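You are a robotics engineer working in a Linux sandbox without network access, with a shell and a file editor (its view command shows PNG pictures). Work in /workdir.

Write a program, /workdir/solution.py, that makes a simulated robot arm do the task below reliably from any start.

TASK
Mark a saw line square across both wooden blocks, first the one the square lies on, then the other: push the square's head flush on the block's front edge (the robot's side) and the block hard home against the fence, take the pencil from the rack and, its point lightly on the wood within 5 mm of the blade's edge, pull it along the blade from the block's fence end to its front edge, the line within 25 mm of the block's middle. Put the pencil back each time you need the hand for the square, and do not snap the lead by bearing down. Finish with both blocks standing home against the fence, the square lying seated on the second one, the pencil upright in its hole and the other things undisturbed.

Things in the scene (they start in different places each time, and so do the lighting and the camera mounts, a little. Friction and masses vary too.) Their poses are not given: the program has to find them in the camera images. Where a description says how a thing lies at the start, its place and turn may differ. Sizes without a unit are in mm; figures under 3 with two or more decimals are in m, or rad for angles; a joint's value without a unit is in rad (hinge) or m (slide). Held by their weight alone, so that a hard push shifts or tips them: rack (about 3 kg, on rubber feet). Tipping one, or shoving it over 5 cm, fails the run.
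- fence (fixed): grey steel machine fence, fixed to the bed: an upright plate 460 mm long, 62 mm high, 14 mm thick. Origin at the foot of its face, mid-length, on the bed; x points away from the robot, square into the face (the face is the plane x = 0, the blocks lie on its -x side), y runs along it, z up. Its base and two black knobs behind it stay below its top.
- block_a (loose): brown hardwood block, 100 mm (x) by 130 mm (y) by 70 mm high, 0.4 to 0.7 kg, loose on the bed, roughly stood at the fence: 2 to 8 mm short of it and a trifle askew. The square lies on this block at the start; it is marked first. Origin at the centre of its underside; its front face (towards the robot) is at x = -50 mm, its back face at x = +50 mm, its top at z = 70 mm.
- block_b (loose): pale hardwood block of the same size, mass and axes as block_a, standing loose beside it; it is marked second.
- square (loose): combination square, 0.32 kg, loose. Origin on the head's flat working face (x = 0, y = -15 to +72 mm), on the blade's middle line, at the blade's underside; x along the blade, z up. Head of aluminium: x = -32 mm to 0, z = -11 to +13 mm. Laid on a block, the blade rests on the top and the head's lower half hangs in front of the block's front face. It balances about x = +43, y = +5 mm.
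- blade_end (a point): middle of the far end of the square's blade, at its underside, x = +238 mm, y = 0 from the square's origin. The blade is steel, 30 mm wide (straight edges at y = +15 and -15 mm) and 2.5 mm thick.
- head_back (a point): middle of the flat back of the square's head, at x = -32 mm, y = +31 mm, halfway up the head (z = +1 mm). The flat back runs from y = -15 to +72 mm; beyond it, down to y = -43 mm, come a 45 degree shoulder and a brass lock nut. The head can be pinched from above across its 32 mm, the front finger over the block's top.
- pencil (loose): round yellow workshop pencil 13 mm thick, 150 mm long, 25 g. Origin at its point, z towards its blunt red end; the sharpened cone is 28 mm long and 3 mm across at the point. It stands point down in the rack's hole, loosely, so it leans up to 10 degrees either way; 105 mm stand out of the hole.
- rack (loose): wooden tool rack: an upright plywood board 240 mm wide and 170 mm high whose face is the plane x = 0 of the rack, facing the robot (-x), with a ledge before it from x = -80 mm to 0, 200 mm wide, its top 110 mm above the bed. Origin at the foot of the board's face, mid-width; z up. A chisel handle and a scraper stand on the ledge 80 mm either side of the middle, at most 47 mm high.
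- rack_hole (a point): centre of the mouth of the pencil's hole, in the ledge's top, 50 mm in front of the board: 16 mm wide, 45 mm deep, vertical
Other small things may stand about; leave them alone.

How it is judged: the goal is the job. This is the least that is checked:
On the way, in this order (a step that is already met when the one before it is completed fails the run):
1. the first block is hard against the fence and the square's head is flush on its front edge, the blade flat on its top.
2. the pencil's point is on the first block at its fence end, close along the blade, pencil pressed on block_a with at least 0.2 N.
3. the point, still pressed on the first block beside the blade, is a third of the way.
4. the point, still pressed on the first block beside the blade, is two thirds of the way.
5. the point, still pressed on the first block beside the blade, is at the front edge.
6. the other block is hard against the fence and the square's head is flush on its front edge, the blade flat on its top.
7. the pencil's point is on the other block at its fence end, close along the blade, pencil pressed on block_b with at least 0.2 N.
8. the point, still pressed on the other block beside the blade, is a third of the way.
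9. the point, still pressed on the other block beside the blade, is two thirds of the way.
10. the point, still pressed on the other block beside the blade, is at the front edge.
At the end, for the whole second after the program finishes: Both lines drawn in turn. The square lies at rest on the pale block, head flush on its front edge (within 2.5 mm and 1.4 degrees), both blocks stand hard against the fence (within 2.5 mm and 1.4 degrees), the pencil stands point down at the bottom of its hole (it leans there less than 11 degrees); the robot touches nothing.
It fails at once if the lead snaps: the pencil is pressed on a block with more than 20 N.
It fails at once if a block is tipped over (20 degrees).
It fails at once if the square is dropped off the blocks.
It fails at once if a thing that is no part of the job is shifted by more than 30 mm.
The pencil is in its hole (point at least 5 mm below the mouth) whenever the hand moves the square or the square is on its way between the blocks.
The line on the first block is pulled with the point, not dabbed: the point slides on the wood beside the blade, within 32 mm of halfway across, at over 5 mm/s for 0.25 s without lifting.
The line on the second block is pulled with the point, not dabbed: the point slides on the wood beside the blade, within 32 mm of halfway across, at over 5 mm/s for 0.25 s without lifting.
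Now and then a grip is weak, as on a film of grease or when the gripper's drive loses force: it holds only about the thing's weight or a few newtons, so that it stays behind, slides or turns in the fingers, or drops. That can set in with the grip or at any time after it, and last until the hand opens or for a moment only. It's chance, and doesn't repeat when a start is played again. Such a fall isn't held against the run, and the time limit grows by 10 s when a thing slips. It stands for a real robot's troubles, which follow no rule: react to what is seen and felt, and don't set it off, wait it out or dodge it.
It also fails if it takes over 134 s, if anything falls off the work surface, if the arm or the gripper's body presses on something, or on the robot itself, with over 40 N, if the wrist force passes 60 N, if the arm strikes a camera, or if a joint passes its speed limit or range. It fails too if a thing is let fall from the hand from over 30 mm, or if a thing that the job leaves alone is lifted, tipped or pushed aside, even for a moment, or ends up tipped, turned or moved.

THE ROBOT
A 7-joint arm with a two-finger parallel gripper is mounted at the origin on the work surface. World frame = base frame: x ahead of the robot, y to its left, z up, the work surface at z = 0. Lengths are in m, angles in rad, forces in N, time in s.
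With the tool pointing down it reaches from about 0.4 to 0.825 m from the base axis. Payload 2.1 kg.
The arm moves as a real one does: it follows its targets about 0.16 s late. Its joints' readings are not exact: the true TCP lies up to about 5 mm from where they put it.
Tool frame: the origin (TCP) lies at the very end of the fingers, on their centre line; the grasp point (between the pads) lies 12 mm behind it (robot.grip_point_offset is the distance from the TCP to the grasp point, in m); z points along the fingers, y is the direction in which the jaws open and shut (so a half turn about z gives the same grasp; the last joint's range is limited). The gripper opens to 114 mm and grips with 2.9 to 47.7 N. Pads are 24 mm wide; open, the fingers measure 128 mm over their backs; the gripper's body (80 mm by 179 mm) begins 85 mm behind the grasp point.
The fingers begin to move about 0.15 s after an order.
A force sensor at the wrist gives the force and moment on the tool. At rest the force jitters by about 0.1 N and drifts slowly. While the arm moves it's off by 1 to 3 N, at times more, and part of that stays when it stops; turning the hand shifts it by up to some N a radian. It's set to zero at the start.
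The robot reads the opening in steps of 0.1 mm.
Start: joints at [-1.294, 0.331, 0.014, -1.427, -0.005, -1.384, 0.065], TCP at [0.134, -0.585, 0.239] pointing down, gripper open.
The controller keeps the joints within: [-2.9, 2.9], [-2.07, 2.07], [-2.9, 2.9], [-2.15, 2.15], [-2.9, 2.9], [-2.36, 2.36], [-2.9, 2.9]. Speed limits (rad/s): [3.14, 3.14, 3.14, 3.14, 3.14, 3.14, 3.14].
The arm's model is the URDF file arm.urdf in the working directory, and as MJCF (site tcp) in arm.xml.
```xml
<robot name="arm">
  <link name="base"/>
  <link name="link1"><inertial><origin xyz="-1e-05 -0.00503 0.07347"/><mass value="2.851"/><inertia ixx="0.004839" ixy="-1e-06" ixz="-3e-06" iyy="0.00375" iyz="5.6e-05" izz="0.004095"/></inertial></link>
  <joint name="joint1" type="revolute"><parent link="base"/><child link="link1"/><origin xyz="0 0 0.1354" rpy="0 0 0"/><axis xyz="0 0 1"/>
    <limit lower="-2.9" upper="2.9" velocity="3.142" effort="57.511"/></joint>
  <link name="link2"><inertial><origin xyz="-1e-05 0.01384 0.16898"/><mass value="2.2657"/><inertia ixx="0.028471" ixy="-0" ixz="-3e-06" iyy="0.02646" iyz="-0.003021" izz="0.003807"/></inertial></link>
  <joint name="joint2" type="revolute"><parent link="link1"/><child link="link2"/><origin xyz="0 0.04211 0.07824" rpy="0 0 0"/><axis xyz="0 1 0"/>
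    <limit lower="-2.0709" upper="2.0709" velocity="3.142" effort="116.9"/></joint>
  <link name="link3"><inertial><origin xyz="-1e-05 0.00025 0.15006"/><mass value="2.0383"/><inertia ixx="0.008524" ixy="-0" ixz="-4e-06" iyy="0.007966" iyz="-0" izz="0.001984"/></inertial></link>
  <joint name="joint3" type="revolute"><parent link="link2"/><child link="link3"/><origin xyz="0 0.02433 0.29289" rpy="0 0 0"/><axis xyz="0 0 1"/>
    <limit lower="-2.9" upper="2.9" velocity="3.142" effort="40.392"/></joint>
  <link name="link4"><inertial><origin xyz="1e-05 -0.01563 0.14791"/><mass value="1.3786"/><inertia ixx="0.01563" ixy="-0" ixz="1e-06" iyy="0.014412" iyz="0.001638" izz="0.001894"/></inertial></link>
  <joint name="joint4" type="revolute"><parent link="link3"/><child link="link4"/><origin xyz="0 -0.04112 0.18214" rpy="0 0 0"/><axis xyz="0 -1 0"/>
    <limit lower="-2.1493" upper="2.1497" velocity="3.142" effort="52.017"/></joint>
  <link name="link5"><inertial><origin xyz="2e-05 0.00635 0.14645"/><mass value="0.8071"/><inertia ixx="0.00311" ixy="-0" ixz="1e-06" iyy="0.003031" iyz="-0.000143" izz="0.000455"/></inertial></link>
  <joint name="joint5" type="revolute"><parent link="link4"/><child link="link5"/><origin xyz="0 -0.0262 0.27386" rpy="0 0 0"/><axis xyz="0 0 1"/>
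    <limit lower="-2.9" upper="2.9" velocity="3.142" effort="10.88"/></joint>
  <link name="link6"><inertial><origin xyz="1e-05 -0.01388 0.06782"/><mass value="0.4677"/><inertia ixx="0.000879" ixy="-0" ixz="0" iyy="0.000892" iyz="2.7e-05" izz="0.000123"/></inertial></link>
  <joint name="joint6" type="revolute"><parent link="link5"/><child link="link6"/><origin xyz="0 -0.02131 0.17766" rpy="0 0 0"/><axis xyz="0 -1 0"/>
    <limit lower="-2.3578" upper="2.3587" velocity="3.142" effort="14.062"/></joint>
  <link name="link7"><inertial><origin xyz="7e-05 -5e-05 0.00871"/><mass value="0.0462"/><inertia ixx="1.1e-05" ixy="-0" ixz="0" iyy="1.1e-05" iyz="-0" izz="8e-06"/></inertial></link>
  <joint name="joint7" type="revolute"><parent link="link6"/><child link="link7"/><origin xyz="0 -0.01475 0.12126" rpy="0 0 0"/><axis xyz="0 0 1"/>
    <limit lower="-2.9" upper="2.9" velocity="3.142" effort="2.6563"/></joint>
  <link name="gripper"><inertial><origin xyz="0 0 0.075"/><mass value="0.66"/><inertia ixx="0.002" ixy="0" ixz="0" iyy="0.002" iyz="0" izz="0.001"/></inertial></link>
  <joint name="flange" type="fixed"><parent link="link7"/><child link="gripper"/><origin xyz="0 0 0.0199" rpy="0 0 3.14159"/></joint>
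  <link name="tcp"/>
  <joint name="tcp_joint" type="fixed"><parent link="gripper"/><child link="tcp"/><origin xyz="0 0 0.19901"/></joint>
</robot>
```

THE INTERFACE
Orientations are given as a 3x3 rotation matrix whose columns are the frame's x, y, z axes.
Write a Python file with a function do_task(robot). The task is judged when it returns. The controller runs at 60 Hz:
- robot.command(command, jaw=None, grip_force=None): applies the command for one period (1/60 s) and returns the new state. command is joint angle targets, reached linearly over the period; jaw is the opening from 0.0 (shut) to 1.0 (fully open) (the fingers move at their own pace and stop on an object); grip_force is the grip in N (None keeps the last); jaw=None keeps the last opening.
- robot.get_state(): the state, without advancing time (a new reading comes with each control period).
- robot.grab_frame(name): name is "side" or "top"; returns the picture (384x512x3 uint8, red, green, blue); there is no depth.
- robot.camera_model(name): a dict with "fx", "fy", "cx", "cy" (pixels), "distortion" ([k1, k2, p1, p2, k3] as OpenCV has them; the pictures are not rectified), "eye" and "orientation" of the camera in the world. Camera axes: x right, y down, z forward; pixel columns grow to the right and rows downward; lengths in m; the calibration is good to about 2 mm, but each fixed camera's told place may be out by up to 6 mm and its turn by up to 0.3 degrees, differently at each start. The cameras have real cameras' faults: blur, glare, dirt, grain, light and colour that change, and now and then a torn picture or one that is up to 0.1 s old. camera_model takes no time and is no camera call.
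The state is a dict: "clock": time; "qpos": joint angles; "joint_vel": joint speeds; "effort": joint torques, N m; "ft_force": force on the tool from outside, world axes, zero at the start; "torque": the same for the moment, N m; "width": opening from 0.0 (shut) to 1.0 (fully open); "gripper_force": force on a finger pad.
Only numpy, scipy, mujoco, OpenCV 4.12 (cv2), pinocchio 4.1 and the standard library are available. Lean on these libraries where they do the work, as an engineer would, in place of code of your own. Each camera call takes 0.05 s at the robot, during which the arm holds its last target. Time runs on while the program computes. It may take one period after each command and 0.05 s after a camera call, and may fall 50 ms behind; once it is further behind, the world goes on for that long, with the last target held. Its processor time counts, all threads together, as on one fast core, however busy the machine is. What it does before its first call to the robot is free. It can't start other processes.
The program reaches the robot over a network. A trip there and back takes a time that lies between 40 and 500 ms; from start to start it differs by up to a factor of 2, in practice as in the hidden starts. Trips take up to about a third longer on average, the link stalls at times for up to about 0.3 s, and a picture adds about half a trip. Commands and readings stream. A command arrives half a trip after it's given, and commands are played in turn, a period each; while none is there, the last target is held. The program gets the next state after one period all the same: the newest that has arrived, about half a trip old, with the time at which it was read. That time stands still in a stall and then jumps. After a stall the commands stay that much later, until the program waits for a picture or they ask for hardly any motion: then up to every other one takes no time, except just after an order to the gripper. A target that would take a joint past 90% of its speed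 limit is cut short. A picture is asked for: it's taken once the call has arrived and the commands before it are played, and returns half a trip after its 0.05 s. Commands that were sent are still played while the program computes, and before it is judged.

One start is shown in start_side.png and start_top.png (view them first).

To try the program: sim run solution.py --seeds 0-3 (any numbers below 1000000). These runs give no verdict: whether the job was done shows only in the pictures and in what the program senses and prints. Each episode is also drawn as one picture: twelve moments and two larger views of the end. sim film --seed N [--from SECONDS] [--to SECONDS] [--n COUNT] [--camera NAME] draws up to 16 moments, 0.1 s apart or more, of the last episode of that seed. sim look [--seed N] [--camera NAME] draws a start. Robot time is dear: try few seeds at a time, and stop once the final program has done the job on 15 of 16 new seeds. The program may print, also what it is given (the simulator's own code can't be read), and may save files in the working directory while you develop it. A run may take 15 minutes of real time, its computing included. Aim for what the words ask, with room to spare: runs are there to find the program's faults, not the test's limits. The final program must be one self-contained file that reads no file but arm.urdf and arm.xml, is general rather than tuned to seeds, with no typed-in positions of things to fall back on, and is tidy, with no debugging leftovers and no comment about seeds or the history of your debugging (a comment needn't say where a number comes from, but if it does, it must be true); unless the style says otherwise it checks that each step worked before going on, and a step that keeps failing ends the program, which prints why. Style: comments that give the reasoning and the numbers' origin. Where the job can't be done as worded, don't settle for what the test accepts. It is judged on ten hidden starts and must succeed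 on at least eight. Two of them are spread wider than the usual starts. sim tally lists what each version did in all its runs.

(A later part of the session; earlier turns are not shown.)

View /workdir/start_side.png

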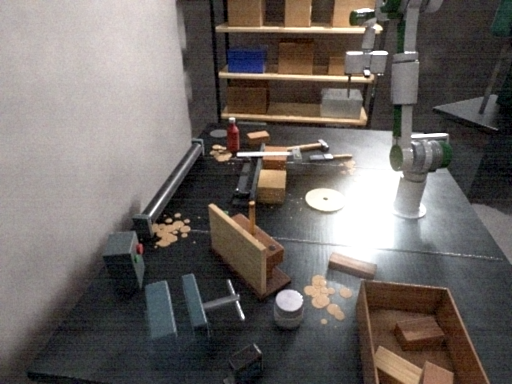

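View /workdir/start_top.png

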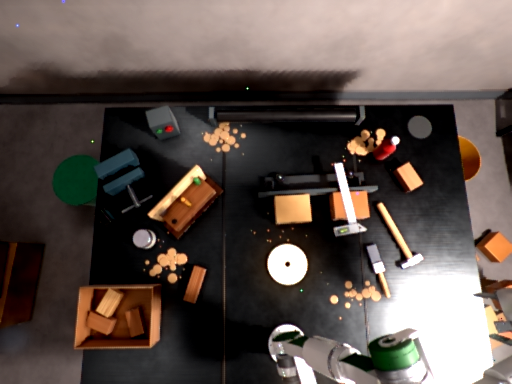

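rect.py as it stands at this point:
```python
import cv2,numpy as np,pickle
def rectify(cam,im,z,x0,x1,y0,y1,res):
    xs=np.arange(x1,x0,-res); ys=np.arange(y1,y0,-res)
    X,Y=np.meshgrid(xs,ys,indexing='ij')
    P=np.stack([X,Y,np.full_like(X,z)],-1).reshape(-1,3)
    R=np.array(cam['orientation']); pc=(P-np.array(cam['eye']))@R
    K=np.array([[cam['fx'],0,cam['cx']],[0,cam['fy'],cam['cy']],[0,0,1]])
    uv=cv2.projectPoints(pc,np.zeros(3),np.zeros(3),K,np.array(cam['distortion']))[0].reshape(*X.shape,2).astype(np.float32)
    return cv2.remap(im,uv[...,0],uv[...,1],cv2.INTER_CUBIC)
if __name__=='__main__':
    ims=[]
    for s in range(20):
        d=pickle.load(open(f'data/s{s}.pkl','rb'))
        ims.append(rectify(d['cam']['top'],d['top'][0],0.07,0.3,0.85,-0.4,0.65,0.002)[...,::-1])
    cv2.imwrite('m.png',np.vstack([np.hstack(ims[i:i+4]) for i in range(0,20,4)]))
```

```bash
cd /workdir; cat > vis.py <<'E'
import cv2
import numpy as np
from scipy.spatial.transform import Rotation

cv2.setNumThreads(1)

# ---------------------------------------------------------------- geometry (m), from the task's description
BLOCK_X, BLOCK_Y, BLOCK_TOP = 0.100, 0.130, 0.070
FENCE_LENGTH, FENCE_THICK, FENCE_TOP = 0.460, 0.014, 0.062
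BLADE_LENGTH, BLADE_HALF, BLADE_THICK = 0.238, 0.015, 0.0025
HEAD_THICK, HEAD_END, HEAD_TOP, HEAD_GRIP_Y = 0.032, 0.072, 0.013, 0.031
BOARD_HALF, BOARD_TOP = 0.120, 0.170
LEDGE_DEPTH, LEDGE_HALF, LEDGE_TOP = 0.080, 0.100, 0.110
HOLE_X, HOLE_DEPTH = -0.050, 0.045
PENCIL_LENGTH, PENCIL_RADIUS, CONE_LENGTH, POINT_RADIUS = 0.150, 0.0065, 0.028, 0.0015
BOARD_THICK = 0.015  # not given: measured in the side camera's pictures
UP = np.array([0.0, 0.0, 1.0])


def turn(axis, angle):
    return Rotation.from_euler(axis, angle).as_matrix()


def place(pose, points):
    """Points of a thing's own frame in the world; pose is (x, y, yaw)."""
    c, s = np.cos(pose[2]), np.sin(pose[2])
    return np.asarray(points, float) @ np.array([[c, s, 0], [-s, c, 0], [0, 0, 1]]) + [pose[0], pose[1], 0]


def relative(frame, pose):
    """A pose (x, y, yaw) as seen from another."""
    offset = turn('z', -frame[2]) @ [pose[0] - frame[0], pose[1] - frame[1], 0]
    return np.array([offset[0], offset[1], pose[2] - frame[2]])


def compose(frame, pose):
    return np.append(place(frame, [pose[0], pose[1], 0])[:2], frame[2] + pose[2])


def path(z, *corners):
    """Level edges through the corners. Outlines run anticlockwise, so the outside is to their right."""
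    return [[(*a, z), (*b, z)] for a, b in zip(corners, corners[1:])]


def post(x, y, z0, z1):
    return [[(x, y, z0), (x, y, z1)]]


BX, BY = BLOCK_X / 2, BLOCK_Y / 2
BLOCK_EDGES = np.array(path(BLOCK_TOP, (-BX, -BY), (BX, -BY), (BX, BY), (-BX, BY), (-BX, -BY)))
SQUARE_EDGES = np.array(
    path(BLOCK_TOP + BLADE_THICK, (0, -BLADE_HALF), (BLADE_LENGTH, -BLADE_HALF), (BLADE_LENGTH, BLADE_HALF),
         (0, BLADE_HALF))
    + path(BLOCK_TOP + HEAD_TOP, (0, BLADE_HALF), (0, HEAD_END), (-HEAD_THICK, HEAD_END), (-HEAD_THICK, -0.035)))
FY = FENCE_LENGTH / 2
FENCE_EDGES = np.array(path(FENCE_TOP, (0, -FY), (FENCE_THICK, -FY), (FENCE_THICK, FY), (0, FY), (0, -FY)))
RACK_EDGES = {
    'top': np.array(
        path(BOARD_TOP, (0, -BOARD_HALF), (BOARD_THICK, -BOARD_HALF), (BOARD_THICK, BOARD_HALF), (0, BOARD_HALF))
        + path(LEDGE_TOP, (0, LEDGE_HALF), (-LEDGE_DEPTH, LEDGE_HALF), (-LEDGE_DEPTH, -LEDGE_HALF),
               (0, -LEDGE_HALF), (0, LEDGE_HALF))),
    'side': np.array(
        path(BOARD_TOP, (0, -BOARD_HALF), (BOARD_THICK, -BOARD_HALF), (BOARD_THICK, BOARD_HALF), (0, BOARD_HALF),
             (0, -BOARD_HALF))
        + path(LEDGE_TOP, (-0.01, LEDGE_HALF), (-LEDGE_DEPTH, LEDGE_HALF), (-LEDGE_DEPTH, -LEDGE_HALF),
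               (-0.04, -LEDGE_HALF))
        + post(BOARD_THICK, -BOARD_HALF, 0.02, BOARD_TOP) + post(BOARD_THICK, BOARD_HALF, 0.02, BOARD_TOP)
        + post(0, BOARD_HALF, 0.02, BOARD_TOP))}


# ---------------------------------------------------------------- vision
class Camera:
    def __init__(self, model):
        self.eye = np.array(model['eye'], float)
        self.axes = np.array(model['orientation'], float)
        self.focal = np.array([model['fx'], model['fy']])
        self.centre = np.array([model['cx'], model['cy']])
        self.distortion = model['distortion']
        self.shift = np.zeros(2)  # pixels; makes one camera agree with the other

    def project(self, points):
        """OpenCV's lens model, written out because cv2.projectPoints also works out Jacobians and is slow."""
        local = (points - self.eye) @ self.axes
        x, y = local[..., 0] / local[..., 2], local[..., 1] / local[..., 2]
        k1, k2, p1, p2, k3 = self.distortion
        r2 = np.minimum(x * x + y * y, 1.2)  # the polynomial folds back outside the picture
        radial = 1 + r2 * (k1 + r2 * (k2 + r2 * k3))
        bent = np.stack([x * radial + 2 * p1 * x * y + p2 * (r2 + 2 * x * x),
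                         y * radial + p1 * (r2 + 2 * y * y) + 2 * p2 * x * y], -1)
        return bent * self.focal + self.centre + self.shift


def sample(image, pixels):
    grid = pixels.reshape(pixels.shape[0], -1, 2).astype(np.float32)
    values = cv2.remap(image, grid, None, cv2.INTER_CUBIC, borderMode=cv2.BORDER_REPLICATE)
    return values.reshape(*pixels.shape[:-1], -1)


CELL = 0.003  # m; about one pixel of the top camera on the bench


def edge_field(camera, image, xs, ys, z):
    """Edge directions on a level plane as (cos 2a, sin 2a), each near 1 long wherever there is any clear edge.

    Doubling the angle drops the edge's sign and the normalising drops its contrast, so the light hardly matters.
    """
    grid = np.stack(np.meshgrid(xs, ys, [z], indexing='ij'), -1)[:, :, 0]
    flat = cv2.GaussianBlur(sample(image, camera.project(grid)), (0, 0), 0.8)
    gx, gy = cv2.Sobel(flat, -1, 0, 1), cv2.Sobel(flat, -1, 1, 0)
    tensor = np.stack([(gx * gx - gy * gy).sum(-1), 2 * (gx * gy).sum(-1), (gx * gx + gy * gy).sum(-1)], -1)
    tensor = cv2.GaussianBlur(tensor, (0, 0), 0.8)
    energy = tensor[..., 2]
    floor = 2 * np.median(energy) + 0.3 * cv2.GaussianBlur(energy, (0, 0), 4) + 50
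    return tensor[..., :2] / (energy + floor)[..., None]


def search(camera, image, edges, area, yaws):
    """Slide and turn level edges over area = (x0, x1, y0, y1). Returns each place's best score and its pose."""
    reach = int(np.linalg.norm(edges[..., :2], axis=-1).max() / CELL) + 2
    xs, ys = (low + CELL * np.arange(-reach, int((high - low) / CELL) + reach + 1)
              for low, high in (area[:2], area[2:]))
    lengths = np.linalg.norm(edges[:, 1] - edges[:, 0], axis=1)
    points = np.vstack([np.linspace(a, b, int(n / 0.001)) for (a, b), n in zip(edges, lengths)])
    slopes = np.concatenate([np.full(int(n / 0.001), np.arctan2(b[1] - a[1], b[0] - a[0]))
                             for (a, b), n in zip(edges, lengths)])
    fields = {z: edge_field(camera, image, xs, ys, z) for z in set(edges[:, 0, 2])}
    scores = []
    for yaw in yaws:
        cells = np.round(place((0, 0, yaw), points)[:, :2] / CELL).astype(int) + reach
        normals = -np.stack([np.cos(2 * (slopes + yaw)), np.sin(2 * (slopes + yaw))], -1) / len(points)
        score = 0
        for z, field in fields.items():
            level = np.isclose(points[:, 2], z)
            low, high = cells[level].min(0), cells[level].max(0)
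            template = np.zeros((*(high - low + 1), 2), np.float32)
            np.add.at(template, tuple((cells[level] - low).T), normals[level])
            window = field[low[0]:len(xs) - 2 * reach + high[0], low[1]:len(ys) - 2 * reach + high[1]]
            score = score + cv2.matchTemplate(window, template, cv2.TM_CCORR)
        scores.append(score)
    x, y = np.meshgrid(xs[reach:-reach], ys[reach:-reach], indexing='ij')
    return np.max(scores, 0), np.stack([x, y, np.asarray(yaws)[np.argmax(scores, 0)]], -1)


def best(scores, poses):
    at = np.unravel_index(np.argmax(scores), scores.shape)
    return poses[at], float(scores[at])


def around(pose, radius):
    return pose[0] - radius, pose[0] + radius, pose[1] - radius, pose[1] + radius


def fan(middle, half_degrees, step_degrees):
    return middle + np.radians(np.arange(-half_degrees, half_degrees + 1e-6, step_degrees))


def pieces(edges, length=0.018):
    """Cut edges into short pieces, leaving out 3 mm at the corners, which blur rounds off."""
    cut = []
    for a, b in edges:
        size = np.linalg.norm(b - a)
        knots = np.linspace(a + (b - a) * 0.003 / size, b - (b - a) * 0.003 / size, max(1, round(size / length)) + 1)
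        cut += zip(knots, knots[1:])
    return np.array(cut)


def measure_edges(image, ends, reach):
    """For pieces of edge in the picture: their middles, normals, how far off the true edge is, and a weight."""
    along = ends[:, 1] - ends[:, 0]
    normal = np.stack([-along[:, 1], along[:, 0]], -1) / np.linalg.norm(along, axis=1, keepdims=True)
    step = 0.25
    offsets = np.arange(-reach - 1, reach + 1 + step / 2, step)
    spots = ends[:, None, 0] + np.linspace(0.07, 0.93, 6)[:, None] * along[:, None]
    profile = sample(image, spots[:, :, None] + offsets[:, None] * normal[:, None, None]).mean(1)
    slope = np.linalg.norm(profile[:, 6:] - profile[:, :-6], axis=-1)  # colour change over 1.5 pixels
    offsets = offsets[3:-3]
    is_peak = (slope[:, 1:-1] >= slope[:, :-2]) & (slope[:, 1:-1] > slope[:, 2:])
    merit = is_peak * slope[:, 1:-1] * np.exp(-(offsets[1:-1] / reach) ** 2)
    rows, k = np.arange(len(ends)), merit.argmax(1) + 1
    before, peak, after = slope[rows, k - 1], slope[rows, k], slope[rows, k + 1]
    offset = offsets[k] + step * np.clip(0.5 * (before - after) / (before - 2 * peak + after - 1e-6), -1, 1)
    return ends.mean(1), normal, offset, (merit.max(1) > 0) * peak / (peak + 25)


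def fit_edges(model, images, start, spread, reaches=(2.5, 1.8, 1.3)):
    """Fit a model's parameters to the pictures' edges; spread is how far each may stray from start.

    model(parameters) gives the pixels of its edge pieces, one array for each image.
    """
    start, spread = np.array(start, float), np.array(spread, float)
    params = start.copy()
    for reach in reaches:
        middle, normal, offset, weight = map(np.concatenate, zip(*(
            measure_edges(image, ends, reach) for image, ends in zip(images, model(params)))))
        jacobian = np.stack([((np.vstack(model(params + 1e-3 * step)).mean(1) - middle) * normal).sum(1) / 1e-3
                             for step in np.diag(spread)], -1)
        change = np.zeros(len(params))
        for _ in range(8):  # Cauchy loss: a piece that has caught a wrong edge counts for little
            trust = weight / (1 + ((offset - jacobian @ change) / (0.25 * reach)) ** 2) / 0.3 ** 2
            change = np.linalg.solve(jacobian.T * trust @ jacobian + np.eye(len(params)),
                                     jacobian.T * trust @ offset - (params - start) / spread)
        params = params + change * spread
    return params


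def grown(cut, margin):
    """Level edge pieces moved outwards: blur and glare make a bright thing look larger than it is."""
    along = cut[:, 1] - cut[:, 0]
    return cut + margin * (np.cross(along, UP) / np.linalg.norm(along, axis=1, keepdims=True))[:, None]


def refine(camera, image, cut, pose):
    """Sub-pixel pose of a thing that is known to within about two pixels."""
    return fit_edges(lambda p: [camera.project(place(p, grown(cut, p[3])))], [image],
                     [*pose, 0], [0.01, 0.01, 0.1, 0.001])[:3]


def uncovered(cut, pose, square):
    """The pieces that the square does not lie on."""
    seen = place(relative(square, pose), cut)
    on_blade = (np.abs(seen[..., 1]) < BLADE_HALF + 0.004).any(1)
    at_head = ((seen[..., 0] < 0.005) & (seen[..., 1] > -0.045) & (seen[..., 1] < HEAD_END + 0.005)).any(1)
    return cut[~on_blade & ~at_head]


def find_square(camera, image, area, yaws):
    pose, score = best(*search(camera, image, SQUARE_EDGES, area, yaws))
    return refine(camera, image, pieces(SQUARE_EDGES), pose), score


# Where the arm can work with the tool pointing down (0.4 to 0.825 m), ahead of it.
WORK_AREA = (0.35, 0.80, -0.50, 0.50)
RACK_AREA = (0.15, 0.80, -0.70, 0.70)


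def find_work(camera, image):
    """Poses of the fence, both blocks and the square, and the poorest of their match scores."""
    scores, poses = search(camera, image, BLOCK_EDGES, WORK_AREA, fan(0, 21, 3))
    peaks = (scores == cv2.dilate(scores, np.ones((21, 21)))).nonzero()
    order = np.argsort(-scores[peaks])[:12]
    found = list(zip(poses[peaks][order], scores[peaks][order]))
    pairs = [(s + t, a, b) for a, s in found for b, t in found  # side by side along a fence of known length
             if BLOCK_Y < relative(a, b)[1] < FENCE_LENGTH - BLOCK_Y / 2 and abs(relative(a, b)[0]) < 0.03
             and abs(a[2] - b[2]) < 0.2]
    if not pairs:
        return None
    pair_score, right, left = max(pairs, key=lambda pair: pair[0])
    row = np.append((right + left)[:2] / 2, np.arctan2(right[0] - left[0], left[1] - right[1]))
    squares = [find_square(camera, image, around(compose(block, (-BX - 0.015, 0, 0)), 0.05), fan(row[2], 26, 2))
               for block in (right, left)]
    first = int(squares[1][1] > squares[0][1])
    square, square_score = squares[first]
    blocks = [refine(camera, image, uncovered(pieces(BLOCK_EDGES), block, square), block)
              for block in ((right, left)[first], (right, left)[1 - first])]

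    # The blocks stand 2 to 8 mm short of the fence, which tells its face from the lines of its base.
    scores, poses = search(camera, image, FENCE_EDGES, around(compose(row, (BX + 0.005, 0, 0)), 0.06),
                           fan(row[2], 3, 0.5))
    gaps = (poses[..., :2] - row[:2]) @ [np.cos(row[2]), np.sin(row[2])] - BX
    fence, fence_score = best(scores * (np.abs(gaps - 0.005) < 0.007), poses)
    cut = uncovered(pieces(FENCE_EDGES), fence, square)
    for block in blocks:  # the blocks hide the face's upper edge
        seen = place(relative(block, fence), cut)
        cut = cut[~((cut[:, :, 0] < 1e-6) & (np.abs(seen[..., 1]) < BY + 0.01)).any(1)]
    fence = refine(camera, image, cut, fence)
    return fence, blocks, square, (pair_score / 2, square_score, fence_score)


def find_rack(cameras, images):
    """The rack's pose in the top camera's frame; also lines the side camera up with the top one on it."""
    top, side = cameras['top'], cameras['side']
    pose, score = best(*search(top, images['top'], RACK_EDGES['top'], RACK_AREA, fan(0, 80, 4)))
    cut = {name: pieces(edges) for name, edges in RACK_EDGES.items()}
    pose = refine(top, images['top'], cut['top'], pose)
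    return pose, score
E
cat > tv.py <<'E'
import pickle,time,sys
from vis import *
def draw(im,cam,pose,edges,k,o,col):
    for a,b in cam.project(place(pose,edges)):
        cv2.line(im,tuple(np.round(((a-o)+.5)*k*16-8).astype(int)),tuple(np.round(((b-o)+.5)*k*16-8).astype(int)),col,1,cv2.LINE_AA,4)
if __name__=='__main__':
  ims=[]
  for s in range(20):
    d=pickle.load(open(f'data/s{s}.pkl','rb'))
    cams={n:Camera(m) for n,m in d['cam'].items()}
    res=[]
    for i in range(2):
        imgs={n:d[n][i].astype(np.float32) for n in cams}
        t=time.process_time(); f,b,q,sc=find_work(cams['top'],imgs['top']); t1=time.process_time()
        r,rs=find_rack(cams,imgs); t2=time.process_time()
        U=[1e3,1e3,57.3]
        print(s,np.round(f*U,2),*[np.round(relative(f,x)*U,1) for x in b],np.round(relative(b[0],q)*U,1),np.round(r*U,1),np.round([*sc,rs],2),round(t1-t,2),round(t2-t1,2))
    o=np.array([120,140]);k=2.5
    im=cv2.resize(d['top'][1][140:270,120:400,::-1],None,fx=k,fy=k,interpolation=cv2.INTER_CUBIC)
    for p,e in[(f,FENCE_EDGES),(b[0],BLOCK_EDGES),(b[1],BLOCK_EDGES),(q,SQUARE_EDGES),(r,RACK_EDGES['top'])]: draw(im,cams['top'],p,e,k,o,(255,0,255))
    ims.append(im)
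  ims.append(im*0)
  cv2.imwrite('m.png',np.vstack([np.hstack(ims[i:i+3]) for i in range(0,21,3)]))
E
OMP_NUM_THREADS=1 OPENBLAS_NUM_THREADS=1 python tv.py
```

View /workdir/m.png

```text
0 [605.32 -58.31   3.2 ] [-54.5  90.3   1.2] [ -54.8 -115.9    0.8] [-72.1  -5.7  10.9] [496.4 429.5  47.2] [0.68 0.79 0.52 0.66] 1.43 4.67
0 [605.34 -58.33   3.2 ] [-54.5  90.3   1.2] [ -54.8 -115.9    0.8] [-72.1  -5.7  10.9] [496.4 429.5  47.2] [0.68 0.79 0.52 0.66] 1.4 4.6
1 [ 560.66 -104.11    3.61] [-5.810e+01 -1.191e+02 -1.000e-01] [-58.9 101.4   0.3] [-68.5  -4.4  -0.7] [507.1 443.6  44.6] [0.61 0.47 0.53 0.56] 1.4 5.02
1 [ 560.37 -103.88    3.59] [ -57.5 -119.4   -0.2] [-58.6 101.2   0.3] [-68.8  -4.5  -0.6] [507.  443.5  44.4] [0.61 0.47 0.53 0.56] 1.68 4.84
2 [ 548.05 -160.98   -3.44] [ -56.7 -101.5   -1. ] [-56.5 112.   -0.5] [-70.6  -2.1  11.8] [582.3 336.1  37.7] [0.67 0.72 0.52 0.56] 1.52 4.67
2 [ 547.87 -161.16   -3.32] [ -56.6 -101.2   -1.1] [-56.2 112.   -0.6] [-70.7  -2.2  11.8] [582.4 336.2  37.8] [0.67 0.72 0.52 0.56] 1.48 4.56
3 [579.87 -46.14   0.71] [-52.  -27.1  -0.2] [-5.740e+01  1.049e+02 -1.000e-01] [-75.3 -49.8   1. ] [448.  405.3  31.5] [0.72 0.31 0.54 0.63] 1.48 4.68
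3 [579.8  -45.76   0.71] [-52.  -27.7  -0.2] [-5.730e+01  1.045e+02 -1.000e-01] [-75.3 -49.6   0.9] [448.  405.3  31.5] [0.72 0.31 0.54 0.63] 1.38 4.46
4 [597.   -97.86  -3.67] [ -54.8 -101.9   -0.7] [-5.550e+01  1.023e+02 -1.000e-01] [-69.1   9.4  11.6] [517.  338.   43.2] [0.69 0.77 0.54 0.6 ] 1.43 4.42
4 [597.05 -97.75  -3.69] [ -54.7 -102.    -0.7] [-55.5 102.2  -0. ] [-69.    9.2  11.7] [516.9 338.   43.3] [0.69 0.76 0.55 0.6 ] 1.42 4.44
5 [602.13  53.03  -2.06] [-57.5 101.7  -1.8] [-58.6 -88.3  -0.6] [-68.5   6.5   4. ] [458.2 410.   41. ] [0.66 0.71 0.62 0.6 ] 1.44 4.64
5 [602.13  53.02  -2.07] [-57.4 101.7  -1.8] [-58.6 -88.3  -0.7] [-68.5   6.5   4. ] [458.2 410.   41. ] [0.66 0.71 0.62 0.6 ] 1.5 4.69
6 [554.93  -1.82  -0.74] [-54.7 110.4   0.4] [ -56.2 -114.5    0.7] [-67.7   7.2  -2.9] [388.9 398.6  42.5] [0.68 0.7  0.49 0.62] 1.46 4.62
6 [555.03  -1.28  -0.74] [-55.  110.    0.6] [ -56.2 -115.1    0.3] [-67.1   7.   -3. ] [388.9 398.5  42.6] [0.68 0.68 0.48 0.62] 1.45 4.64
7 [622.3   38.71  -2.01] [ -55.4 -104.7    0.7] [-56.8 116.8  -0.6] [-72.5  -0.3  11.9] [500.3 463.3  35.5] [0.7  0.76 0.54 0.7 ] 1.42 4.78
7 [622.3   38.69  -2.01] [ -55.4 -104.7    0.7] [-56.8 116.9  -0.6] [-72.5  -0.3  11.9] [500.3 463.3  35.5] [0.7  0.76 0.54 0.7 ] 1.43 4.6
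8 [ 599.41 -103.45    1.96] [-5.530e+01  1.028e+02 -1.000e-01] [ -57.1 -104.8   -0.3] [-74.7   5.2   1.1] [527.2 363.5  47. ] [0.69 0.79 0.5  0.57] 1.49 4.8
8 [ 599.45 -103.34    1.95] [-5.500e+01  1.028e+02 -1.000e-01] [ -56.7 -104.9   -0.4] [-74.5   5.3   1. ] [527.6 363.8  47.1] [0.69 0.77 0.51 0.57] 1.41 4.54
9 [602.14  11.52   3.19] [ -58.1 -104.9    0.4] [-63.2 105.3  -0.7] [-68.5   3.7   4. ] [532.9 442.1  40. ] [0.52 0.45 0.5  0.47] 1.49 4.56
9 [602.23  11.24   3.24] [ -60.3 -104.8    2. ] [-57.2 105.5   0. ] [-66.6   6.    2.4] [532.3 440.9  39.9] [0.51 0.45 0.49 0.47] 1.45 4.46
10 [601.89 -38.57  -3.07] [-56.2 -89.8   0.9] [-55.9  94.8  -0.1] [-69.7   6.   -0.8] [464.4 399.3  35.2] [0.7  0.77 0.5  0.68] 1.43 4.49
10 [601.89 -38.71  -3.08] [-56.2 -89.7   1. ] [-55.9  95.   -0.1] [-69.8   6.   -0.8] [464.3 399.4  35.2] [0.7  0.77 0.5  0.68] 1.49 4.54
11 [516.    58.99  -3.69] [-58.  116.8  -0.9] [ -39.9 -101.2   -0.3] [-75.1  -7.4   7.3] [399.9 435.5  48.5] [0.53 0.35 0.46 0.53] 1.41 4.43
11 [522.04 121.92  -3.39] [-59.9  53.9  -1.9] [-60.7 -79.1  -1.2] [-73.3  -7.8   8. ] [205.2 571.8   0.6] [0.4  0.29 0.18 0.52] 1.42 4.64
12 [ 581.46 -133.06    1.52] [-57.2 106.5  -0.7] [-57.6 -91.6   0. ] [-69.3   3.8  -1.4] [534.6 399.2  42.9] [0.63 0.58 0.56 0.6 ] 1.41 4.72
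12 [ 582.02 -133.07    1.55] [-57.8 106.5  -0.6] [-58.2 -91.6   0. ] [-69.2   4.   -1.5] [534.6 399.3  42.9] [0.64 0.58 0.56 0.6 ] 1.35 4.47
13 [ 604.19 -102.81   -1.92] [-55.5 -90.3  -1.4] [-59.4 118.7   1. ] [-72.8   5.7   5.1] [546.2 277.5  35.8] [0.66 0.72 0.55 0.6 ] 1.41 4.73
13 [ 603.92 -102.42   -2.04] [-55.1 -90.7  -1.5] [-59.2 118.2   1.2] [-72.9   5.7   5.1] [545.  272.3  35.8] [0.66 0.72 0.53 0.58] 1.41 4.69
14 [584.39 -67.09   2.85] [-56.5 106.7  -0.4] [ -58.  -103.3   -0.5] [-69.5  -4.6   2. ] [512.7 384.6  39.9] [0.65 0.65 0.6  0.59] 1.4 4.66
14 [584.53 -66.89   2.93] [-59.2 106.4  -0. ] [ -58.2 -103.4   -0.7] [-67.3  -3.2   1.3] [512.6 384.3  39.7] [0.68 0.69 0.6  0.58] 1.39 4.57
15 [585.11  37.32  -3.66] [-56.3  94.7  -0.3] [-56.9 -89.8   1. ] [-67.8 -10.5   3.3] [457.1 380.2  37.1] [0.68 0.75 0.62 0.63] 1.39 4.46
15 [585.15  37.4   -3.69] [-56.4  94.6  -0.3] [-56.7 -89.9   1. ] [-67.8 -10.4   3.3] [457.1 380.3  37.2] [0.68 0.75 0.62 0.63] 1.39 4.47
16 [ 606.35 -181.12    2.31] [-58.5 107.    0. ] [-57.7 -90.6  -0.1] [-73.7  -4.8   2.2] [580.8 340.7  36.4] [0.61 0.58 0.54 0.54] 1.41 4.63
16 [ 606.18 -181.37    2.34] [-58.  107.2   0. ] [-57.5 -90.3  -0.1] [-73.8  -4.7   2.2] [580.6 340.5  36.2] [0.6  0.58 0.55 0.55] 1.41 4.72
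17 [585.   -35.12  -1.13] [-57.4 100.7   0.3] [ -55.6 -119.9    1.2] [-67.1   6.    5.8] [482.4 352.7  34.3] [0.68 0.76 0.51 0.7 ] 1.36 4.52
17 [585.   -35.09  -1.13] [-57.4 100.7   0.3] [ -55.6 -119.9    1.2] [-67.1   6.    5.8] [482.5 352.7  34.3] [0.68 0.76 0.51 0.7 ] 1.35 4.57
18 [ 576.9  -112.61   -3.38] [-55.5 106.7  -0.2] [ -60.9 -116.3    1.7] [-67.3   7.8   8.7] [564.7 370.9  34. ] [0.53 0.67 0.53 0.5 ] 1.35 4.4
18 [ 576.9  -112.6    -3.35] [-55.5 106.8  -0.3] [ -61.1 -116.2    1.6] [-67.2   7.7   8.8] [564.7 371.   34.1] [0.53 0.67 0.52 0.5 ] 1.4 4.46
19 [ 5.9579e+02 -1.2485e+02 -5.1000e-01] [-57.3 110.7  -0.8] [ -55.4 -100.2   -0.3] [-75.2  -4.   -1.4] [522.3 377.5  33.6] [0.66 0.77 0.55 0.66] 1.36 4.44
19 [ 5.9569e+02 -1.2490e+02 -4.9000e-01] [-57.1 110.8  -0.8] [ -55.3 -100.1   -0.3] [-75.2  -4.   -1.4] [522.3 377.5  33.6] [0.66 0.77 0.55 0.66] 1.39 4.29
```

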